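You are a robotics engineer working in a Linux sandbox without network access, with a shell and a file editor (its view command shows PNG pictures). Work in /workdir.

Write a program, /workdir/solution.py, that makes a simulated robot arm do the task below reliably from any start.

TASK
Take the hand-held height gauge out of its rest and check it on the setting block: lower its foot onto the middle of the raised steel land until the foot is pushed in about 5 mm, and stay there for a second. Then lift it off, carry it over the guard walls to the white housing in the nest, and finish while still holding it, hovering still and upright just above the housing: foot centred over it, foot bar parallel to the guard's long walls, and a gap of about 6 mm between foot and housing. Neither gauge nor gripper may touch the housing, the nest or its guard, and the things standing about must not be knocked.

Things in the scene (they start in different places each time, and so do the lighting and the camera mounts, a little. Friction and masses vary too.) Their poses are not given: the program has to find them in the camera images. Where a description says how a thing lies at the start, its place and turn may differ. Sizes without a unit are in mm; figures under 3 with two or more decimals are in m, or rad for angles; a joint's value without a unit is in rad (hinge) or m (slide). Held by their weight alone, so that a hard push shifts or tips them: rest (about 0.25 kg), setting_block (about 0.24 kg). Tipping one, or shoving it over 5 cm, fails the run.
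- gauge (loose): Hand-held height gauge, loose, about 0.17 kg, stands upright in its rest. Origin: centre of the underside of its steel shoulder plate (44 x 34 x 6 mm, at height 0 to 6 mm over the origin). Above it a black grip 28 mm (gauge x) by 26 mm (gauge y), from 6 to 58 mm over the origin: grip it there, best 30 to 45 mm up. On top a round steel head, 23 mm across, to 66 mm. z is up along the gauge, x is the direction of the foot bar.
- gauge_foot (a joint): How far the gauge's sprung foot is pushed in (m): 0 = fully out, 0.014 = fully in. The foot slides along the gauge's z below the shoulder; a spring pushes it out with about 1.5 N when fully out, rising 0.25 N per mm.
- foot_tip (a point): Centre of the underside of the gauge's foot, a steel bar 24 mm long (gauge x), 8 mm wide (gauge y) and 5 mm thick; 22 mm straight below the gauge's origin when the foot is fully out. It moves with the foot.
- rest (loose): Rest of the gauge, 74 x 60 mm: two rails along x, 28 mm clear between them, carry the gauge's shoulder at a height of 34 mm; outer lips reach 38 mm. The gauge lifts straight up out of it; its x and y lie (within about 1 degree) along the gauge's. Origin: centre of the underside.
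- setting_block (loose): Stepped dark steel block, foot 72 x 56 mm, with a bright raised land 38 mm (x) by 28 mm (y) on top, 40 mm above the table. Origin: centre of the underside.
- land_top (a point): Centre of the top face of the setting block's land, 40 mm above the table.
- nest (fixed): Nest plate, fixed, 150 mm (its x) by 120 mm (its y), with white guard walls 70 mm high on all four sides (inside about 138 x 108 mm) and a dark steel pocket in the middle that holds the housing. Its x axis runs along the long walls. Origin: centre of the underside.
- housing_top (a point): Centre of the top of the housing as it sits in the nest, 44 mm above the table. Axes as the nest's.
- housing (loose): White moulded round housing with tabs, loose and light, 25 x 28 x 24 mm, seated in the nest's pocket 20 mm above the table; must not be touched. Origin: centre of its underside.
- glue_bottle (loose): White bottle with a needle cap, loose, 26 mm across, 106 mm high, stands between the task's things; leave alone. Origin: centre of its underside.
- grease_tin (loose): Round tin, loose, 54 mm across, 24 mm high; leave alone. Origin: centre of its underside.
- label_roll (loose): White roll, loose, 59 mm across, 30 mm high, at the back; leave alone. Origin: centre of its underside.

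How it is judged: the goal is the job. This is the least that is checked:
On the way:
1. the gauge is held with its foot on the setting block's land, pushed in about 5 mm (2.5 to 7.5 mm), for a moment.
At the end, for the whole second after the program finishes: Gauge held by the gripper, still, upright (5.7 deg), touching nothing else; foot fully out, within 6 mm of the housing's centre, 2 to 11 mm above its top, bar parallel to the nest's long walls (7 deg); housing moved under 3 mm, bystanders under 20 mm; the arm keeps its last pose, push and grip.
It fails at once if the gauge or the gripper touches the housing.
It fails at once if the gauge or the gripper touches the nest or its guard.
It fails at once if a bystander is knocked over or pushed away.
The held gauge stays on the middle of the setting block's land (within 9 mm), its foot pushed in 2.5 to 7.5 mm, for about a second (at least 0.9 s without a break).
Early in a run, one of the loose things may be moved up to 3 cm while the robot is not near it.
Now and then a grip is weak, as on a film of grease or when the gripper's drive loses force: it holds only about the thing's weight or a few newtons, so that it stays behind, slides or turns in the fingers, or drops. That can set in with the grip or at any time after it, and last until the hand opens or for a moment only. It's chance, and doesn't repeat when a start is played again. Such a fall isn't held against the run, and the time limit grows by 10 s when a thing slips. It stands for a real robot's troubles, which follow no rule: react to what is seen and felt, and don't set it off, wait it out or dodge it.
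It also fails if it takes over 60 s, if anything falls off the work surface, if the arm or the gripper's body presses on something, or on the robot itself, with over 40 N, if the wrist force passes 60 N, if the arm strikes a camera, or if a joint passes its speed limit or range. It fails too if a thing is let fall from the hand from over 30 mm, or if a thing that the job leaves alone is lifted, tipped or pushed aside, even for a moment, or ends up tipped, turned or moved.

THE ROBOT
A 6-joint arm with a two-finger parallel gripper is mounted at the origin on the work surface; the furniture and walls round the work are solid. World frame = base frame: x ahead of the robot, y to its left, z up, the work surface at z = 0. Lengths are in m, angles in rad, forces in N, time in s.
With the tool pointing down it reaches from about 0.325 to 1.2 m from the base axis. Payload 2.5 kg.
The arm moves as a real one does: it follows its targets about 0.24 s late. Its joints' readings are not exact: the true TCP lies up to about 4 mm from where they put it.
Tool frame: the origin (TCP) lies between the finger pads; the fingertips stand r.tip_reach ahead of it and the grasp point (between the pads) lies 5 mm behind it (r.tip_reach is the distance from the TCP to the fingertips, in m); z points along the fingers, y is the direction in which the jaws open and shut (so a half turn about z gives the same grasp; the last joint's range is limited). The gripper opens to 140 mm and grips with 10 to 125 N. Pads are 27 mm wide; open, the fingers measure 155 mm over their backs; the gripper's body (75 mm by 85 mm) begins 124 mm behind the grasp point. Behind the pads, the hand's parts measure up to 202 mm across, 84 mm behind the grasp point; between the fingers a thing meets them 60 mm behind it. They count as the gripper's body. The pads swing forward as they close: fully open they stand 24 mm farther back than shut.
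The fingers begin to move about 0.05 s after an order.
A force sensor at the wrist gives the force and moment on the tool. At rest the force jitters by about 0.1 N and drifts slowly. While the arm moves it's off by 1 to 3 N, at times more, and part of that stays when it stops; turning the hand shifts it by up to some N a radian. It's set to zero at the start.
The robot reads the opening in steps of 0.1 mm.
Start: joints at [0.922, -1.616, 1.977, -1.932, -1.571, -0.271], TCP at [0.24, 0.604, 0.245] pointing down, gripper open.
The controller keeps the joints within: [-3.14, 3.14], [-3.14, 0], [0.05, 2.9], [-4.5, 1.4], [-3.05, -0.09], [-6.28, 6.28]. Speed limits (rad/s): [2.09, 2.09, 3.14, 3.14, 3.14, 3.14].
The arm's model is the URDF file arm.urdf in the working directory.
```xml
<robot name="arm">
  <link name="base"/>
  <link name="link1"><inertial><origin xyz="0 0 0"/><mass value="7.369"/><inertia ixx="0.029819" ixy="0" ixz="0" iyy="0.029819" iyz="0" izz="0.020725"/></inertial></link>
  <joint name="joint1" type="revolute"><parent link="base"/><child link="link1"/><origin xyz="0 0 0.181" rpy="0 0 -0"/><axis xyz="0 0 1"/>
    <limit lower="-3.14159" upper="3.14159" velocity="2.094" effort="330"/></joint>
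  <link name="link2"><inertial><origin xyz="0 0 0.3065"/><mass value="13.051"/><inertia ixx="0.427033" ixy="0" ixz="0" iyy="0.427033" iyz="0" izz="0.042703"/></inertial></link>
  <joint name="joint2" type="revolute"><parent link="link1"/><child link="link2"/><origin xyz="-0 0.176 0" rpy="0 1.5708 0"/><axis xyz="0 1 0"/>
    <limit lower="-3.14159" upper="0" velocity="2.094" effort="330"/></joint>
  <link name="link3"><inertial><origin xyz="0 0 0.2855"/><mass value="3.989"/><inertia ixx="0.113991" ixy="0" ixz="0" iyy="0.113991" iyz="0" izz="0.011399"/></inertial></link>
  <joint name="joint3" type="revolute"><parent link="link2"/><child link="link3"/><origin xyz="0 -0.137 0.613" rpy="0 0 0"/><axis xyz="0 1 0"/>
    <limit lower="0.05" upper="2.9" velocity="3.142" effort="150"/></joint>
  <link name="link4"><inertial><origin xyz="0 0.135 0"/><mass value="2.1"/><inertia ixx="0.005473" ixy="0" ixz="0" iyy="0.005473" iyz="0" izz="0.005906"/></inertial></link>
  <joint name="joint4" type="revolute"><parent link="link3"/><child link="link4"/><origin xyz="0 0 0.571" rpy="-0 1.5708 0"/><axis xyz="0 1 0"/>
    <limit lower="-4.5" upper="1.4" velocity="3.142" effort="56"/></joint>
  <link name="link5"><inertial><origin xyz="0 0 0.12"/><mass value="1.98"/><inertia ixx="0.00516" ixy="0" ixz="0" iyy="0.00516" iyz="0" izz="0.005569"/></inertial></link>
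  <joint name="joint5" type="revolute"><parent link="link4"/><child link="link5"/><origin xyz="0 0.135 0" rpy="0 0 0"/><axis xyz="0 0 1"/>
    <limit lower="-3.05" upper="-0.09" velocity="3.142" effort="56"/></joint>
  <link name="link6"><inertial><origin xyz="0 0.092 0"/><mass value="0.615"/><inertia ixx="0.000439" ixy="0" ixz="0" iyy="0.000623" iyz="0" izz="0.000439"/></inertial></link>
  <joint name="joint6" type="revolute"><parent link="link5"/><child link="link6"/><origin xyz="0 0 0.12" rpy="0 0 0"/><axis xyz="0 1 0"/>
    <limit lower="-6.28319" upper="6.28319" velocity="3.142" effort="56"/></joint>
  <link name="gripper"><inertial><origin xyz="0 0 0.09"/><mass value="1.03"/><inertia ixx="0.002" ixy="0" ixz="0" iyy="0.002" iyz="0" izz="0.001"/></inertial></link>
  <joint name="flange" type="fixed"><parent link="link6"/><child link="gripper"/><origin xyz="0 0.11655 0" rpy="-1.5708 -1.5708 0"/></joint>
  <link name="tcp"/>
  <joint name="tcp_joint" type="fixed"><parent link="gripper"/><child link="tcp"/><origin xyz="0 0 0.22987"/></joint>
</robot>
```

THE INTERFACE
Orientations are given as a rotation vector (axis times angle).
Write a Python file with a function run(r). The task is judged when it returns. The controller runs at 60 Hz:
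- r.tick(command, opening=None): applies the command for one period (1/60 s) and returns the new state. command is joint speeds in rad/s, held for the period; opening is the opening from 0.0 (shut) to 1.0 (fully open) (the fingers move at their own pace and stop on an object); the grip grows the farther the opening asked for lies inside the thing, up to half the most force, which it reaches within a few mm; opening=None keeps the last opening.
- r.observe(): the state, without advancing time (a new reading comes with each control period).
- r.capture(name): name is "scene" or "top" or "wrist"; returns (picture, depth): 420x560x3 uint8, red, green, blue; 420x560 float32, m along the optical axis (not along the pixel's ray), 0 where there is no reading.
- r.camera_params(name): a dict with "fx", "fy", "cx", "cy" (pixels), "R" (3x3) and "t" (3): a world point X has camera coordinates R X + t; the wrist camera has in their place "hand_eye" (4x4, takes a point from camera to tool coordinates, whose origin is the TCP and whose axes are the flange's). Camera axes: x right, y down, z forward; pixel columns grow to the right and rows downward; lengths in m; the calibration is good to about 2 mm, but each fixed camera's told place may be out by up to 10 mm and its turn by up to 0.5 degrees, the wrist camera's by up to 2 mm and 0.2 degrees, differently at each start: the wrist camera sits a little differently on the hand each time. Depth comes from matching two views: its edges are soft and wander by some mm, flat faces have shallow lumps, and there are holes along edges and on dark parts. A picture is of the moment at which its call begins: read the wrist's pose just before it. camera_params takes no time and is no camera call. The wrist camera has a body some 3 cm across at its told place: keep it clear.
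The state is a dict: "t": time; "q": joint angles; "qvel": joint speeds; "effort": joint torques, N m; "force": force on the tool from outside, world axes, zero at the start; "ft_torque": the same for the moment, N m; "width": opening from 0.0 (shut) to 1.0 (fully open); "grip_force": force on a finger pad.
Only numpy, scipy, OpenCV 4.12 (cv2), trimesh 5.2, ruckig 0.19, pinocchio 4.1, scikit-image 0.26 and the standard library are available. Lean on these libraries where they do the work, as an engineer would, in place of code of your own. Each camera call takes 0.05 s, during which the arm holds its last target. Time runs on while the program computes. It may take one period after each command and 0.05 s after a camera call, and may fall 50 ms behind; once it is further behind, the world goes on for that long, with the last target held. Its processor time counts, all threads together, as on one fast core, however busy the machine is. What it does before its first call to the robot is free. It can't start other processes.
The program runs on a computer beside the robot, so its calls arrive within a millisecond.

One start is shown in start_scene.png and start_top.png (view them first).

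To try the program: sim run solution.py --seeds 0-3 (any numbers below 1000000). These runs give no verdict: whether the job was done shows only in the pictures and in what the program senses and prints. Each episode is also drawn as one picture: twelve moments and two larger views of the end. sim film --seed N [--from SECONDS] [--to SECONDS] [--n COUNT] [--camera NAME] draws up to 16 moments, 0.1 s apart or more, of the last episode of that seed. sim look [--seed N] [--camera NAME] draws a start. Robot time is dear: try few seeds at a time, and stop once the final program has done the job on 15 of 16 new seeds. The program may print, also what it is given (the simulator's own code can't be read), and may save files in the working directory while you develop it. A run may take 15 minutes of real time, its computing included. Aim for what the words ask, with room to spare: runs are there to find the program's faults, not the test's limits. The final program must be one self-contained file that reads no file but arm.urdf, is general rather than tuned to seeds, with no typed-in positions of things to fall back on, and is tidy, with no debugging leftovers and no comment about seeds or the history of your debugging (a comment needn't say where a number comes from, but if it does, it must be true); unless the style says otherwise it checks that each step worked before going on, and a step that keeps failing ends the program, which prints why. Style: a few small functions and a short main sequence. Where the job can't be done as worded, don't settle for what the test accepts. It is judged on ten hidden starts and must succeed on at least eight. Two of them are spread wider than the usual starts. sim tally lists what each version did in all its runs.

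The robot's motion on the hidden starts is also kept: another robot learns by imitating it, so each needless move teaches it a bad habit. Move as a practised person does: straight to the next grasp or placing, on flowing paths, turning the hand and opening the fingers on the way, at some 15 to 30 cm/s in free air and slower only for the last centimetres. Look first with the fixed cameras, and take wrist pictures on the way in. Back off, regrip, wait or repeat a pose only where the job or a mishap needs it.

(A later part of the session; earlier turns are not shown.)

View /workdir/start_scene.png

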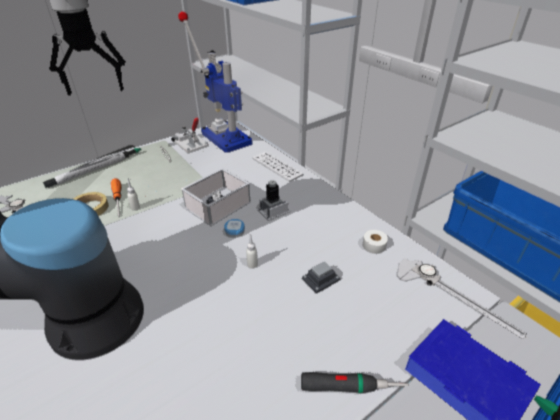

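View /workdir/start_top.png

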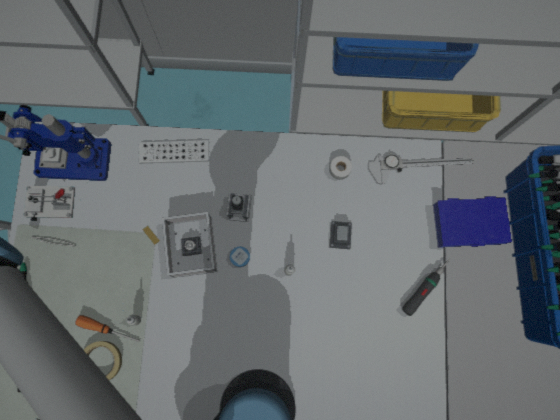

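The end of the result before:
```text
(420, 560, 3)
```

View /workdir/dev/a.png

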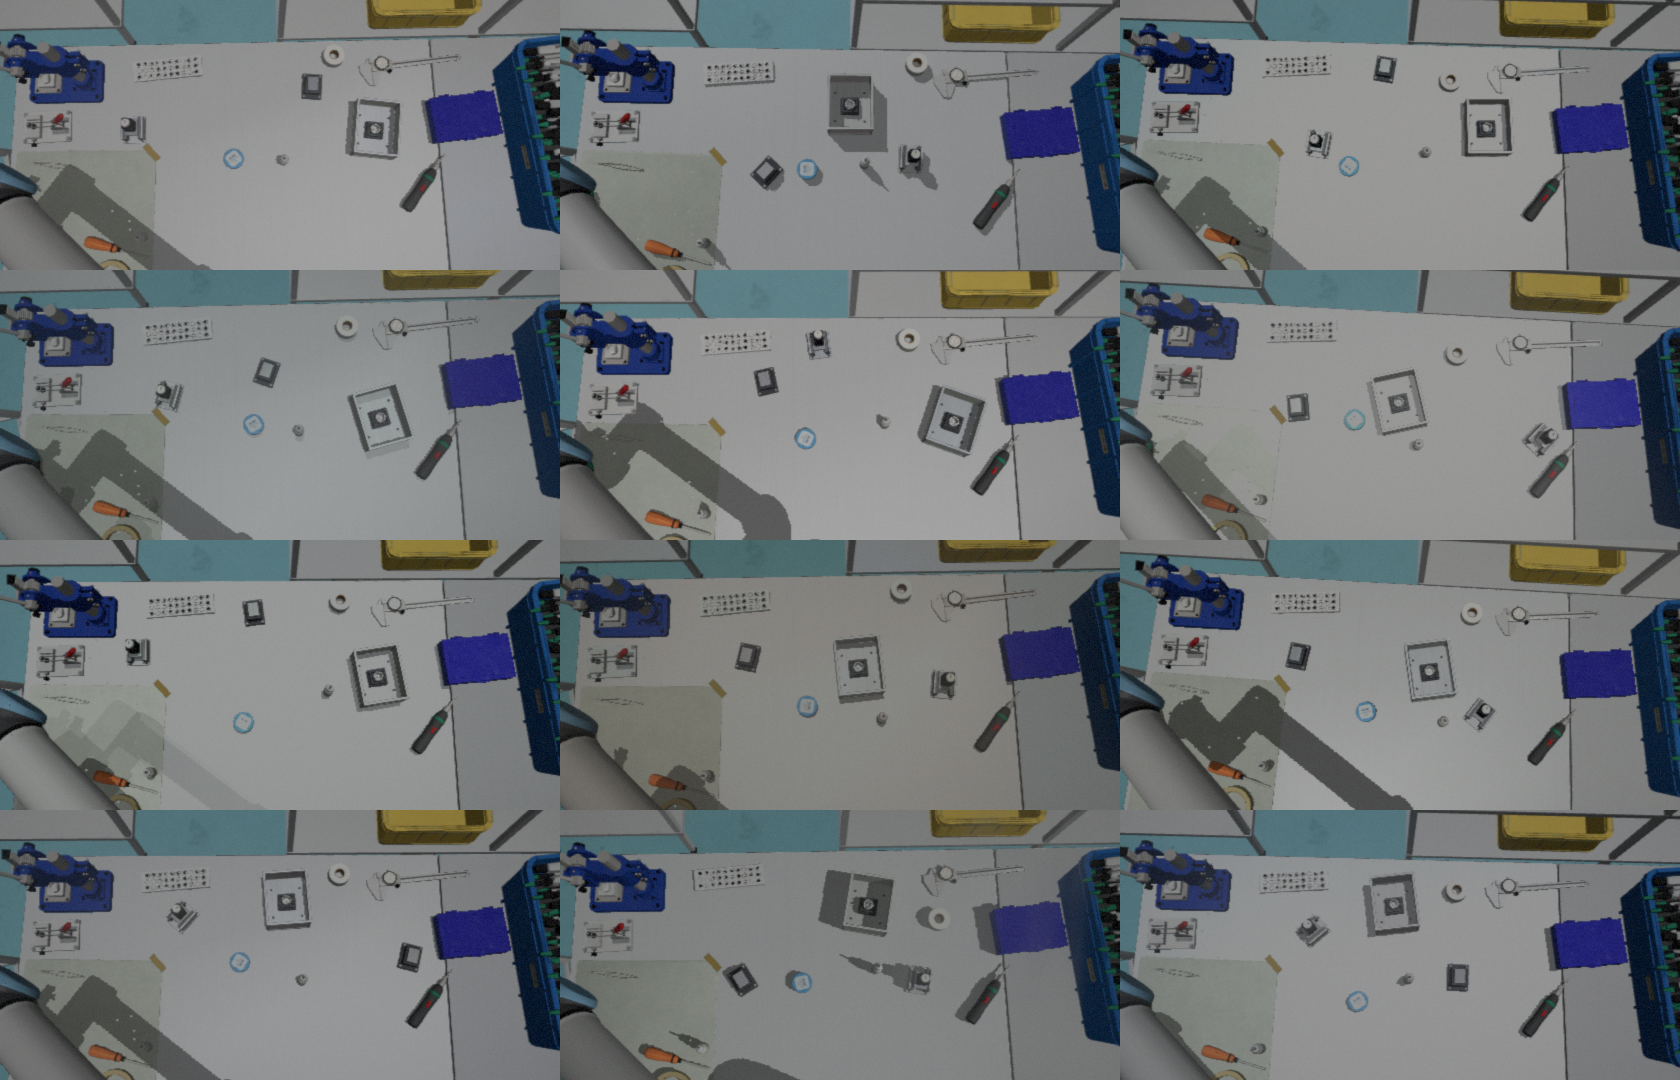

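```bash
cd /workdir; cat > dev/coarse.py <<'E'
import numpy as np, pickle, glob, cv2, time
def cloud(d,p):
    v,u=np.mgrid[:420,:560]
    P=np.stack([(u-p['cx'])/p['fx']*d,(v-p['cy'])/p['fy']*d,d],-1)
    return (P-p['t'])@p['R']
def level(X):
    S=X[::23]; S=S[(np.hypot(S[:,0],S[:,1])<.8)]
    c=np.array([0,0,0.])
    for tol in (.03,.012,.006):
        A=np.c_[S[:,:2],np.ones(len(S))]; k=abs(S[:,2]-A@c)<tol
        c=np.linalg.lstsq(A[k],S[k,2],rcond=None)[0]
    X=X.copy();X[:,2]-=X[:,:2]@c[:2]+c[2]; return X,c
CELL=.004
M={'nest':[(.150,.120,.06),(.134,.104,.008),(.05,.05,.025),(.025,.025,.04)],
 'gauge':[(.074,.060,.028),(.044,.034,.045),(.028,.026,.092)],
 'block':[(.072,.056,.014),(.052,.04,.028),(.038,.028,.04)]}
def tmpl(m,yaw):
    n=int((np.hypot(*m[0][:2])/2+.012)/CELL); g=np.arange(-n,n+1)*CELL
    x,y=np.meshgrid(g,g,indexing='ij'); a=x*np.cos(yaw)+y*np.sin(yaw); b=-x*np.sin(yaw)+y*np.cos(yaw)
    T=np.zeros_like(x,np.float32)
    for l,w,h in m: T[(abs(a)<l/2)&(abs(b)<w/2)]=h
    return cv2.GaussianBlur(T,(0,0),1.),((abs(a)<m[0][0]/2+.012)&(abs(b)<m[0][1]/2+.012)).astype(np.float32)
def coarse(D,show=False):
    im,d=D['top'];X=cloud(d,D['top_p'])[d>0]; X,c=level(X)
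    i=((X[:,0]-.15)/CELL+.5).astype(int); j=((X[:,1]+.7)/CELL+.5).astype(int)
    ok=(i>=0)&(i<170)&(j>=0)&(j<350)&(X[:,2]>-.03)
    H=np.zeros((170,350),np.float32); np.maximum.at(H,(i[ok],j[ok]),X[ok,2].astype(np.float32))
    H=cv2.GaussianBlur(cv2.morphologyEx(np.minimum(H,.15),cv2.MORPH_CLOSE,np.ones((3,3))),(0,0),.7)
    out={}
    for n,m in M.items():
        S=[]
        yaws=np.radians(np.arange(-90,90,10))
        for yaw in yaws:
            T,K=tmpl(m,yaw); k=len(T)//2
            s=1-cv2.matchTemplate(H,T,cv2.TM_SQDIFF,mask=K)/(T*T*K).sum()
            S.append(np.pad(s,k,constant_values=-9))
        S=np.array(S); B=S.max(0); res=[]
        for _ in range(3):
            a,b=np.unravel_index(B.argmax(),B.shape); res.append((round(a*CELL+.15,3),round(b*CELL-.7,3),int(np.degrees(yaws[S[:,a,b].argmax()])),round(float(B[a,b]),2)))
            B[max(a-12,0):a+12,max(b-12,0):b+12]=-9
        out[n]=res[0]
        if show: print(n,[tuple(map(float,r)) for r in res])
    return out
if __name__=='__main__':
  for f in sorted(glob.glob('dev/g_*.pkl')):
    D=pickle.load(open(f,'rb')); t=time.process_time(); coarse(D,True); print(time.process_time()-t)
E
python3 dev/coarse.py
python3 - <<'E'
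import pinocchio as pin, numpy as np
m=pin.buildModelFromUrdf('/workdir/arm.urdf');d=m.createData()
pin.framesForwardKinematics(m,d,np.array([0.922, -1.616, 1.977, -1.932, -1.571, -0.271]));print(d.oMf[m.getFrameId('tcp')])
import sys,pickle,glob; sys.path.insert(0,'/workdir/dev'); from coarse import *
D=pickle.load(open(sorted(glob.glob('/workdir/dev/g_*.pkl'))[0],'rb'))
for n in ['top','scene']:
  X=cloud(D[n][1],D[n+'_p'])[D[n][1]>0]
  for z in np.arange(.05,.7,.05):
    k=(X[:,0]>.4)&(X[:,0]<.8)&(X[:,1]>.42)&(X[:,2]>z)&(X[:,2]<z+.05)
    if k.sum()>3: print(n,round(z,2),k.sum(),X[k,:2].min(0).round(3),X[k,:2].max(0).round(3))
E
```

```text
nest [(0.434, -0.344, -20.0, 0.56), (0.638, 0.26, -80.0, 0.4), (0.338, 0.532, 80.0, 0.39)]
gauge [(0.562, 0.38, -29.0, 0.92), (0.526, 0.032, 10.0, 0.76), (0.37, 0.032, 50.0, 0.71)]
block [(0.526, 0.032, 10.0, 0.95), (0.37, 0.032, 50.0, 0.91), (0.654, -0.192, -50.0, 0.87)]
0.485423377
nest [(0.45, -0.316, 0.0, 0.5), (0.642, -0.256, 59.0, 0.4), (0.426, -0.268, -90.0, 0.39)]
gauge [(0.542, -0.116, -70.0, 0.94), (0.542, 0.256, -10.0, 0.8), (0.506, 0.556, 40.0, 0.79)]
block [(0.542, 0.256, -10.0, 0.96), (0.402, 0.112, 0.0, 0.88), (0.634, -0.188, -10.0, 0.87)]
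0.5501391849999999
nest [(0.422, -0.264, 0.0, 0.6), (0.402, -0.32, -90.0, 0.42), (0.498, -0.264, 0.0, 0.4)]
gauge [(0.598, -0.1, -80.0, 0.92), (0.506, 0.536, 59.0, 0.83), (0.51, 0.268, 10.0, 0.73)]
block [(0.514, 0.268, 10.0, 0.95), (0.394, 0.06, 0.0, 0.89), (0.65, -0.216, -40.0, 0.84)]
0.35800788500000014
nest [(0.454, 0.312, -20.0, 0.57), (0.338, -0.428, -90.0, 0.38), (0.606, 0.296, -29.0, 0.38)]
gauge [(0.478, -0.22, -90.0, 0.96), (0.522, 0.548, 59.0, 0.83), (0.678, 0.024, 10.0, 0.78)]
block [(0.678, 0.024, 10.0, 0.95), (0.342, 0.104, -80.0, 0.91), (0.694, -0.172, -10.0, 0.81)]
0.3504157779999999
  R =
    0.36887    0.929481 0.000284329
   0.929481    -0.36887 3.20155e-05
0.000134638 0.000252469          -1
  p =     0.24 0.604347 0.245293

top 0.05 380 [0.515 0.46 ] [0.743 0.724]
top 0.1 127 [0.521 0.45 ] [0.726 0.701]
top 0.15 366 [0.601 0.446] [0.707 0.676]
top 0.2 930 [0.593 0.446] [0.692 0.658]
top 0.25 740 [0.592 0.483] [0.679 0.622]
top 0.3 8 [0.636 0.586] [0.644 0.595]
scene 0.05 770 [0.4   0.449] [0.798 1.701]
scene 0.1 459 [0.403 0.476] [0.799 1.693]
scene 0.15 808 [0.411 0.435] [0.8   1.699]
scene 0.2 1071 [0.401 0.434] [0.8   1.708]
scene 0.25 823 [0.407 0.475] [0.798 1.709]
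scene 0.3 52 [0.4   0.596] [0.787 1.698]
scene 0.35 13 [0.591 0.683] [0.768 1.081]
scene 0.4 31 [0.575 0.659] [0.637 0.776]
```

```bash
cd /workdir; cat > dev/look.py <<'E'
import numpy as np, pickle, time, sys, cv2
sys.path.insert(0,'/workdir/dev')
import pinocchio as pin
from scipy.spatial.transform import Rotation as Rot
E
sed -n '2,/^if __name__/p' dev/coarse.py | head -n -1 >> dev/look.py
cat >> dev/look.py <<'E'
m=pin.buildModelFromUrdf('arm.urdf');dat=m.createData();F=m.getFrameId('tcp')
def fk(q):
    pin.framesForwardKinematics(m,dat,q); return dat.oMf[F].copy()
def down(y): return np.array([[np.cos(y),np.sin(y),0],[np.sin(y),-np.cos(y),0],[0,0,-1]])
def run(r):
    D={};log=[];pics=[]
    s=r.observe();q=s['q'].copy()
    for n in ['scene','top']:
        D[n]=r.capture(n); D[n+'_p']=r.camera_params(n)
    D['wrist_p']=r.camera_params('wrist')
    o=coarse(D); print(o)
    st={'q':q}
    def step(p,R,op=None):
        q=st['q'];T=fk(q);J=pin.computeFrameJacobian(m,dat,q,F,pin.LOCAL_WORLD_ALIGNED)
        dq=np.linalg.solve(J,np.r_[p-T.translation,pin.log3(R@T.rotation.T)])
        s=r.tick(dq*60,op); st['q']=q+dq; log.append((s,st['q']))
    def pic(tag):
        s=r.observe(); pics.append((tag,s,fk(s['q']).homogeneous,r.capture('wrist')))
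    def move(p,yaw,T,op=None,tag=None,at=()):
        A=fk(st['q']);w=pin.log3(down(yaw)@A.rotation.T);N=int(T*60)
        for k in range(1,N+1):
            u=k/N;u=u**3*(10-15*u+6*u*u)
            step(A.translation+u*(np.array(p)-A.translation),pin.exp3(w*u)@A.rotation,op)
            if k in [int(a*N) for a in at]: pic(tag+'_mv')
    def wait(T):
        for _ in range(int(T*60)): log.append((r.tick(np.zeros(6)),st['q']))
    for n in sorted(o,key=lambda n:-o[n][1]):
        x,y=o[n][:2]; dist=np.hypot(*(fk(st['q']).translation[:2]-(x,y)))
        move([x-.02,y,.2],0,max(1.3,dist/.2),.45,n,(.7,.85)); wait(.5); pic(n)
        if n=='gauge':
            move([x,y,.14],0,.7); wait(.5); pic(n+'_low'); move([x,y,.2],0,.6)
    D['pics']=pics;D['log']=log;D['o']=o
    pickle.dump(D,open(f'dev/l_{time.time_ns()}.pkl','wb'))
E
sim run dev/look.py --seeds 19-21
```

```text
seed 19: ran (10.53 s, 0.38 s of it while the program computed)
  peaks (forces smoothed over 0.04 s; joint_speed as a share of its limit): {'wrist_N': 1.27, 'joint_speed': 0.3}
  printed:
    {'nest': (np.float64(0.606), np.float64(-0.032), 10, 0.74), 'gauge': (np.float64(0.558), np.float64(0.256), -59, 0.92), 'block': (np.float64(0.434), np.float64(0.1), -50, 0.91)}
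seed 20: ran (10.76 s, 0.21 s of it while the program computed)
  peaks (forces smoothed over 0.04 s; joint_speed as a share of its limit): {'wrist_N': 1.35, 'joint_speed': 0.36}
  printed:
    {'nest': (np.float64(0.57), np.float64(-0.124), -10, 0.73), 'gauge': (np.float64(0.362), np.float64(-0.248), -20, 0.95), 'block': (np.float64(0.374), np.float64(0.22), 40, 0.96)}
seed 21: ran (10.51 s, 0.31 s of it while the program computed)
  peaks (forces smoothed over 0.04 s; joint_speed as a share of its limit): {'wrist_N': 1.35, 'joint_speed': 0.35}
  printed:
    {'nest': (np.float64(0.606), np.float64(-0.004), 10, 0.67), 'gauge': (np.float64(0.53), np.float64(0.22), 40, 0.96), 'block': (np.float64(0.414), np.float64(-0.184), -10, 0.96)}
seed 19 drawn, picture: /workdir/pics/film_7_19.png
seed 20 drawn, picture: /workdir/pics/film_7_20.png
seed 21 drawn, picture: /workdir/pics/film_7_21.png
3 run
```

```bash
cd /workdir; cat > dev/v.py <<'E'
import numpy as np, pickle, glob, cv2
rows=[]
for f in sorted(glob.glob('dev/l_*.pkl')):
    D=pickle.load(open(f,'rb'))
    P={t:p for t,s,T,p in D['pics']}
    rows.append(np.hstack([P[n][0][...,::-1] for n in ['gauge','block','nest']]))
cv2.imwrite('dev/a.png',np.vstack(rows))
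rows=[]
for f in sorted(glob.glob('dev/l_*.pkl')):
    D=pickle.load(open(f,'rb'))
    P={t:(T,p) for t,s,T,p in D['pics']};row=[]
    for n in ['gauge','block','nest']:
        T,(im,d)=P[n];p=D['wrist_p'];C=T@p['hand_eye']
        v,u=np.mgrid[:420,:560]
        X=np.stack([(u-p['cx'])/p['fx']*d,(v-p['cy'])/p['fy']*d,d],-1)@C[:3,:3].T+C[:3,3]
        z=np.clip((X[...,2]+.01)/.12,0,1); c=cv2.applyColorMap((z*255).astype('u1'),cv2.COLORMAP_TURBO); c[d==0]=0
        row.append(c)
    rows.append(np.hstack(row))
cv2.imwrite('dev/b.png',np.vstack(rows))
E
python3 dev/v.py
```

View /workdir/dev/a.png

View /workdir/dev/b.png

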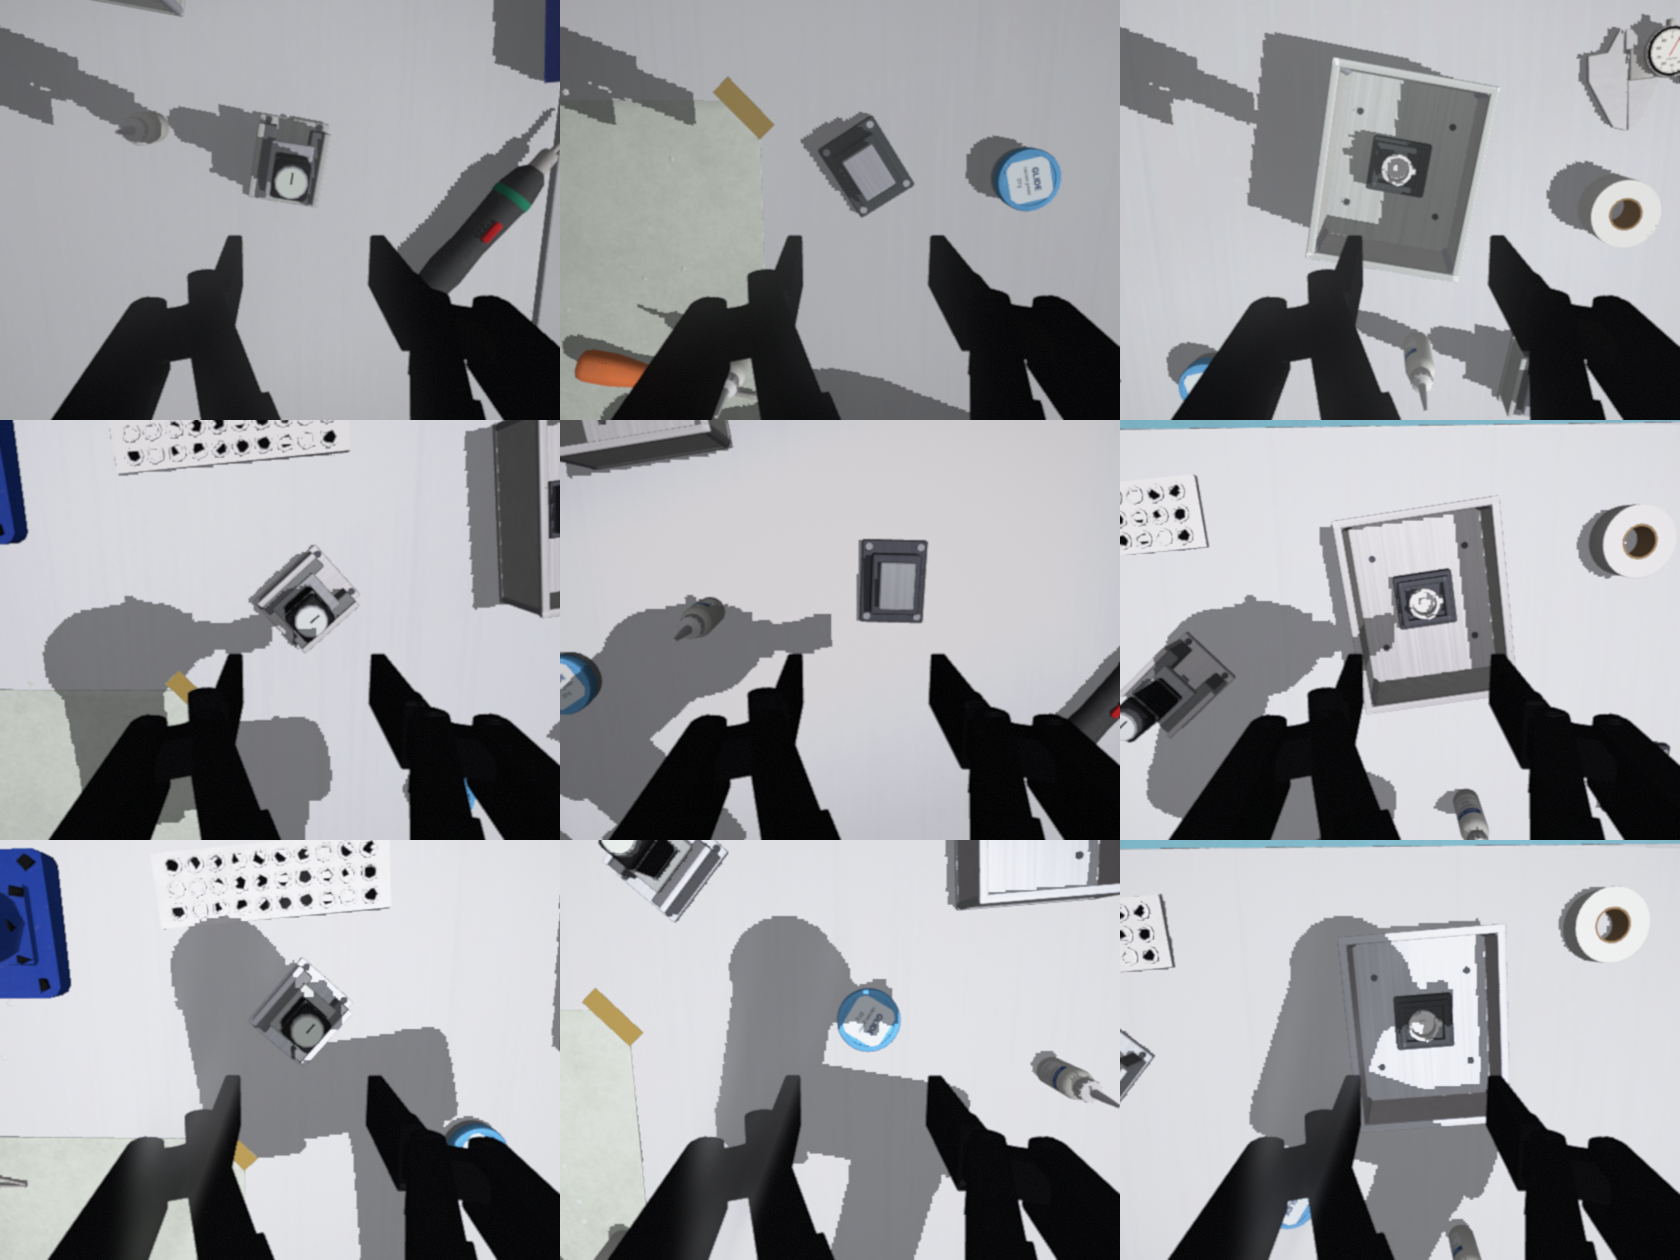

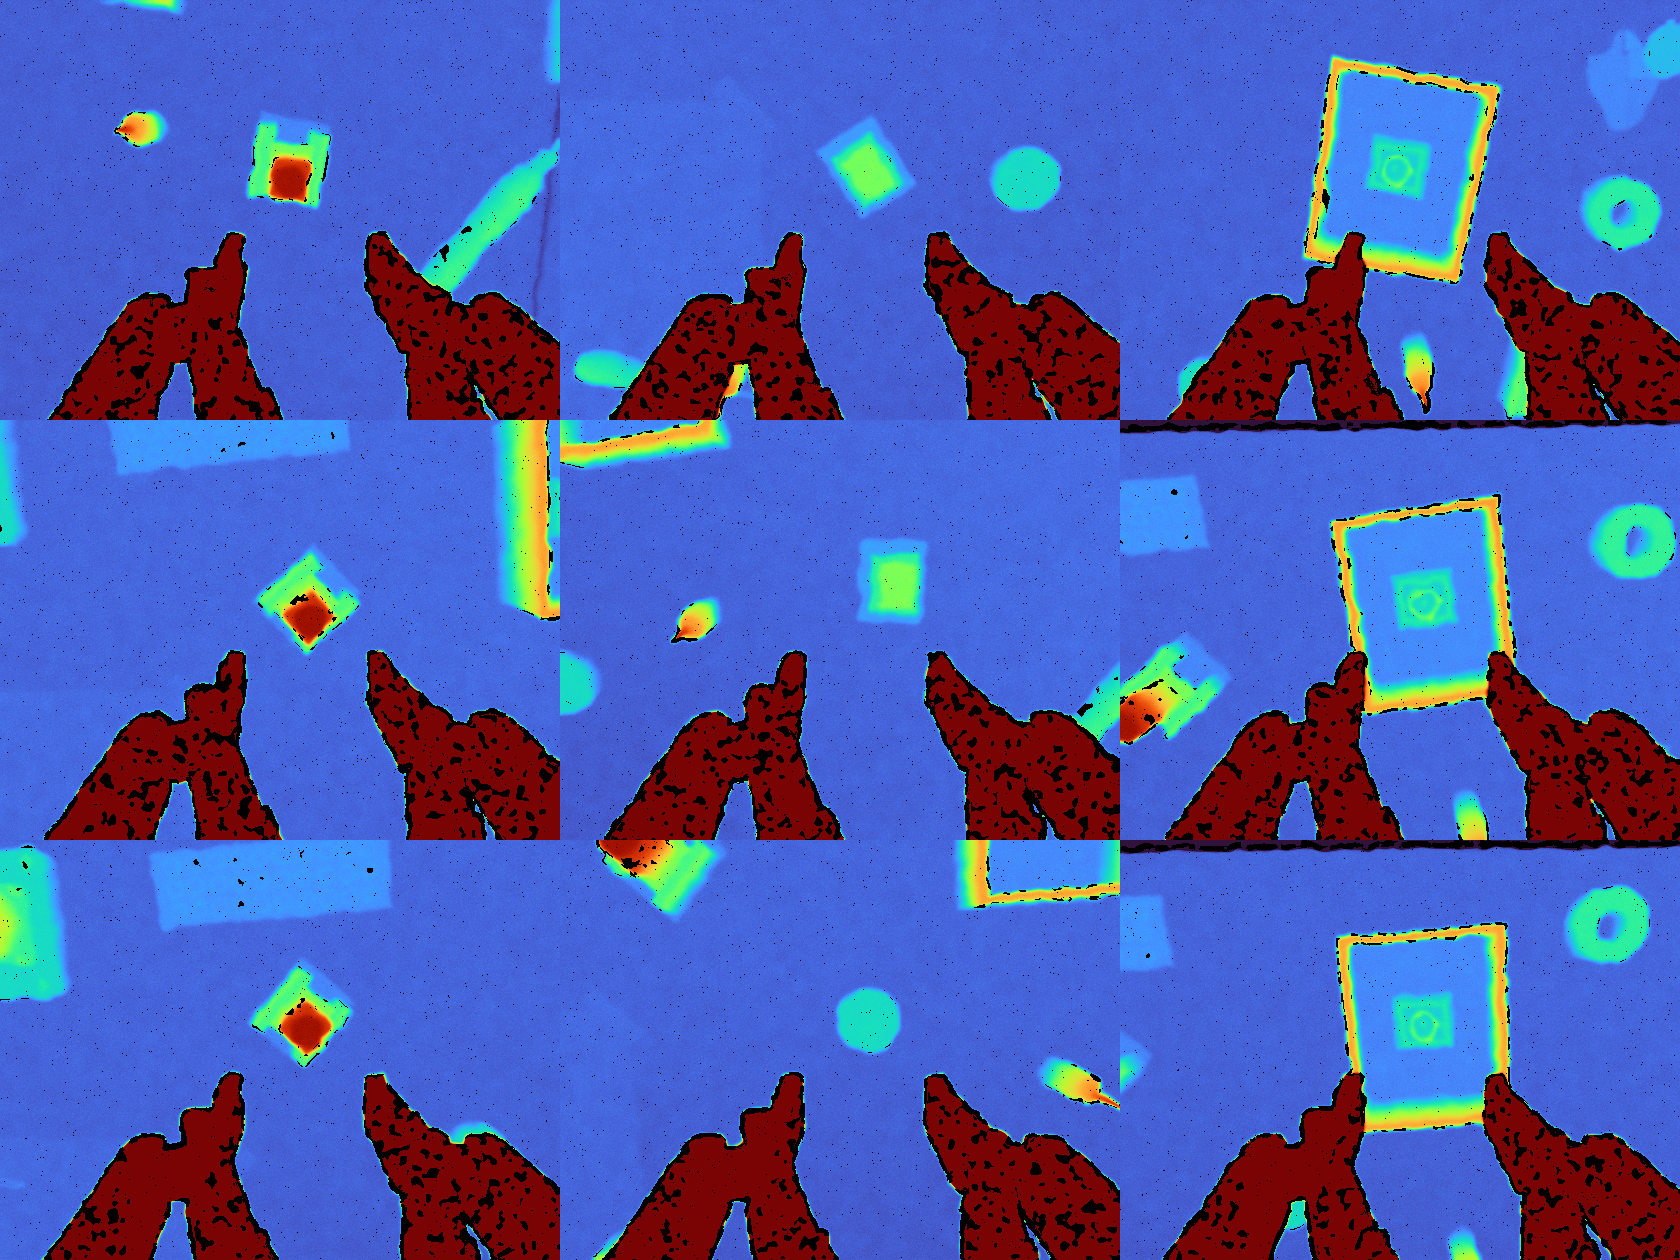

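```bash
cd /workdir; cat > dev/v2.py <<'E'
import numpy as np, pickle, glob, cv2
import matplotlib; matplotlib.use('Agg'); import matplotlib.pyplot as plt
fig,ax=plt.subplots(4,3,figsize=(18,16))
fs=sorted(glob.glob('dev/l_*.pkl'))
D=pickle.load(open(fs[1],'rb'))
P={t:(T,p) for t,s,T,p in D['pics']}
for k,(n,yaw) in enumerate([('gauge_low',-45),('block',-3),('nest',7)]):
    T,(im,d)=P[n];p=D['wrist_p'];C=T@p['hand_eye']
    v,u=np.mgrid[:420,:560]
    X=(np.stack([(u-p['cx'])/p['fx']*d,(v-p['cy'])/p['fy']*d,d],-1)@C[:3,:3].T+C[:3,3])[d>0]
    X[:,:2]-=D['o'][n.split('_')[0]][:2]; c,s=np.cos(np.radians(yaw)),np.sin(np.radians(yaw))
    X=X@np.array([[c,-s,0],[s,c,0],[0,0,1]])*1e3
    L=95 if n=='nest' else 55
    X=X[(abs(X[:,:2]).max(1)<L)&(X[:,2]<110)]; X=X[np.argsort(X[:,2])]
    ax[0,k].scatter(X[:,0],X[:,1],c=X[:,2],s=5,cmap='turbo');ax[0,k].set_aspect(1)
    ax[1,k].plot(X[:,0],X[:,2],',');ax[2,k].plot(X[:,1],X[:,2],',');ax[1,k].grid();ax[2,k].grid()
t=np.array([s['t'] for s,q in D['log']]);Q=np.array([s['q'] for s,q in D['log']]);Qt=np.array([q for s,q in D['log']]);F=np.array([s['force'] for s,q in D['log']])
ax[3,0].plot(t,Q[:,0],t,Qt[:,0]);ax[3,1].plot(t,F);ax[3,2].plot(t,np.gradient(Q[:,0],t),t,np.gradient(Qt[:,0],t))
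plt.tight_layout();plt.savefig('dev/a.png',dpi=90)
print((Q-Qt)[-1])
for f in fs:
  D=pickle.load(open(f,'rb'))
  for n,s,T,(im,d) in D['pics']:
    p=D['wrist_p'];C=T@p['hand_eye']
    X=(np.stack([(u-p['cx'])/p['fx']*d,(v-p['cy'])/p['fy']*d,d],-1)@C[:3,:3].T+C[:3,3])[d>0]
    S=X[abs(X[:,2])<.008]-np.r_[T[:2,3],0]; c=np.zeros(3);A=np.c_[S[:,:2],np.ones(len(S))]
    for tol in (.008,.003,.0015):
        k=abs(S[:,2]-A@c)<tol;c=np.linalg.lstsq(A[k],S[k,2],rcond=None)[0]
    g=X[(X[:,2]>.096)&(X[:,2]<.105)&(np.hypot(*(X[:,:2]-D['o']['gauge'][:2]).T)<.04)]
    print(n,T[:3,3].round(3),(c*1e3).round(1), (g.mean(0)*1e3).round(1) if len(g)>50 else '')
  print()
E
python3 dev/v2.py
```

View /workdir/dev/a.png

```text
Traceback (most recent call last):
  File "/workdir/dev/v2.py", line 2, in <module>
    import matplotlib; matplotlib.use('Agg'); import matplotlib.pyplot as plt
    ^^^^^^^^^^^^^^^^^
ModuleNotFoundError: No module named 'matplotlib'
```

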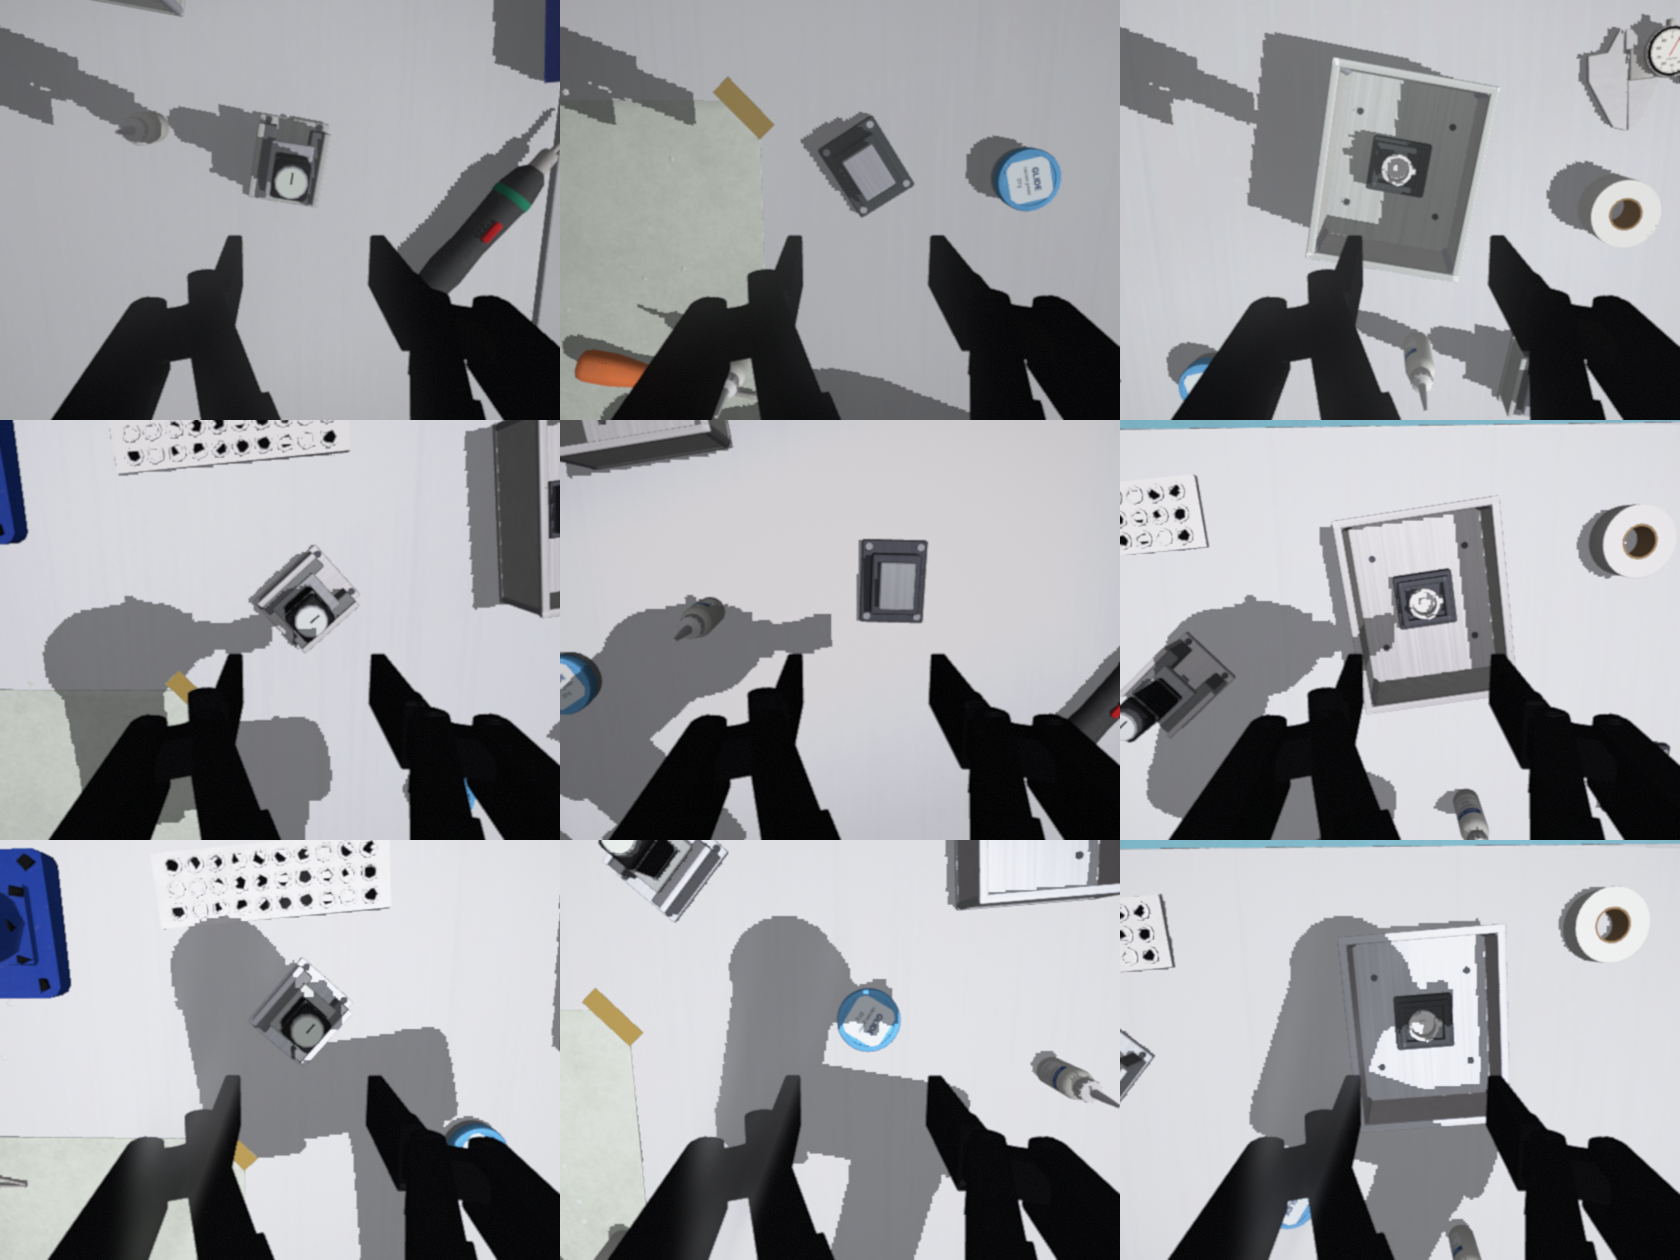

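```bash
cd /workdir; cat > dev/pl.py <<'E'
import numpy as np, cv2
COL=[(200,0,0),(0,140,0),(0,0,220),(160,0,160),(0,150,200),(0,0,0)]
def plot(series,title='',W=600,H=400,line=True,col=None):
    im=np.full((H,W,3),255,'u1')
    xs=np.concatenate([s[0] for s in series]);ys=np.concatenate([s[1] for s in series])
    x0,x1,y0,y1=xs.min(),xs.max()+1e-9,ys.min(),ys.max()+1e-9
    fx=lambda x:(45+(x-x0)/(x1-x0)*(W-55)); fy=lambda y:(H-25-(y-y0)/(y1-y0)*(H-45))
    def ticks(a,b):
        s=10**np.floor(np.log10((b-a)/6)); s*=[1,2,5,10][np.searchsorted([1.5,3,7],(b-a)/6/s)]; return np.arange(np.ceil(a/s)*s,b,s)
    for x in ticks(x0,x1): cv2.line(im,(int(fx(x)),0),(int(fx(x)),H-25),(220,)*3);cv2.putText(im,f'{x:.4g}',(int(fx(x))-10,H-8),0,.4,(0,0,0))
    for y in ticks(y0,y1): cv2.line(im,(45,int(fy(y))),(W,int(fy(y))),(220,)*3);cv2.putText(im,f'{y:.4g}',(0,int(fy(y))+4),0,.4,(0,0,0))
    for k,(x,y) in enumerate(series):
        P=np.c_[fx(x),fy(y)].astype(np.int32)
        if line: cv2.polylines(im,[P],False,COL[k%6],1,cv2.LINE_AA)
        elif col is None: im[P[:,1],P[:,0]]=COL[k%6]
        else:
            C=cv2.applyColorMap((np.clip(col,0,1)*255).astype('u1'),cv2.COLORMAP_TURBO)[:,0]
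            for a in (-1,0,1):
                for b in (-1,0,1): im[P[:,1]+a,P[:,0]+b]=C
    cv2.putText(im,title,(50,14),0,.5,(0,0,0)); return im
def grid(ims,n,f):
    while len(ims)%n: ims.append(np.full_like(ims[0],255))
    cv2.imwrite(f,np.vstack([np.hstack(ims[i:i+n]) for i in range(0,len(ims),n)]))
E
python3 - <<'E'
s=open('dev/v2.py').read()
s=s.replace("import matplotlib; matplotlib.use('Agg'); import matplotlib.pyplot as plt\nfig,ax=plt.subplots(4,3,figsize=(18,16))","from pl import *\nims=[]")
a=s.index("    ax[0,k].scatter");b=s.index("t=np.array")
s=s[:a]+"    ims+=[plot([(X[:,0],X[:,1])],n,line=False,col=X[:,2]/100),plot([(X[:,0],X[:,2])],'xz',line=False),plot([(X[:,1],X[:,2])],'yz',line=False)]\n"+s[b:]
a=s.index("ax[3,0]");b=s.index("print((Q-Qt)")
s=s[:a]+"ims+=[plot([(t,Q[:,0]),(t,Qt[:,0])]),plot([(t,f) for f in F.T]),plot([(t,np.gradient(Q[:,0],t)),(t,np.gradient(Qt[:,0],t))])];grid(ims,3,'dev/a.png')\n"+s[b:]
open('dev/v2.py','w').write(s)
E
python3 dev/v2.py
```

View /workdir/dev/a.png

```text
[ 8.51295945e-04  3.45969441e-04 -1.91940370e-04 -1.55105996e-04
 -9.44293188e-06  8.88508271e-04]
block_mv [0.317 0.354 0.217] [0.1 5.1 4.3] 
block_mv [0.341 0.27  0.206] [0.4 5.  4.1] 
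block [0.354 0.22  0.2  ] [0.7 4.5 3.9] 
nest_mv [0.482 0.001 0.201] [0.7 0.2 3.6] 
nest_mv [ 0.525 -0.078  0.2  ] [ 0.1 -0.3  3.7] [ 370.7 -225.2   99.4]
nest [ 0.55  -0.124  0.2  ] [-0.  -0.7  3.8] 
gauge_mv [ 0.439 -0.192  0.201] [ 1.1 -0.9  3.5] [ 369.1 -238.2  102.1]
gauge_mv [ 0.384 -0.225  0.201] [ 1.4 -1.3  3.4] [ 368.2 -240.7  102.2]
gauge [ 0.342 -0.248  0.2  ] [ 1.1 -1.9  3.4] [ 367.8 -240.9  102.2]
gauge_low [ 0.362 -0.248  0.14 ] [ 1.3 -1.7  3.2] [ 368.4 -241.1  102.5]

gauge_mv [0.424 0.346 0.215] [1.4 1.5 5.2] [520.4 218.8 100.8]
gauge_mv [0.481 0.262 0.205] [ 1.2 -0.   4.9] [522.7 215.2 101.8]
gauge [0.51 0.22 0.2 ] [ 1.  -0.6  4.7] [523.1 213.5 101.9]
gauge_low [0.53 0.22 0.14] [ 0.7 -1.2  4.4] [523.3 213.2 102.1]
nest_mv [0.561 0.101 0.2  ] [ 1.4 -1.7  4.6] [523.7 209.9 102. ]
nest_mv [0.576 0.041 0.2  ] [ 1.8 -2.4  4.6] [523.  208.3 102.1]
nest [ 0.586 -0.004  0.2  ] [ 2.  -3.   4.6] [522.3 204.5 101.4]
block_mv [ 0.485 -0.103  0.201] [ 3.1 -3.5  4.4] 
block_mv [ 0.433 -0.15   0.201] [ 3.5 -3.7  4.3] 
block [ 0.394 -0.184  0.2  ] [ 3.9 -4.3  4.3] 

gauge_mv [0.442 0.371 0.215] [2.  3.9 4.5] [553.5 255.8 101.9]
gauge_mv [0.505 0.296 0.205] [2.6 2.3 4.2] [556.4 253.  102. ]
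gauge [0.538 0.256 0.2  ] [3.  1.2 4. ] [557.1 251.8 102. ]
gauge_low [0.558 0.256 0.14 ] [2.7 0.9 3.7] [557.5 251.9 102.4]
block_mv [0.482 0.171 0.201] [3.1 1.5 3.8] [555.5 249.7 102.4]
block_mv [0.443 0.13  0.201] [4.  1.6 3.7] [554.1 248.6 102.1]
block [0.414 0.1   0.2  ] [5.  1.2 3.8] [548.6 248.3 101.8]
nest_mv [0.506 0.031 0.201] [ 4.8 -0.4  3.7] 
nest_mv [ 0.552 -0.005  0.201] [ 4.4 -0.8  3.7] 
nest [ 0.586 -0.032  0.2  ] [ 3.9 -1.   3.8]
```

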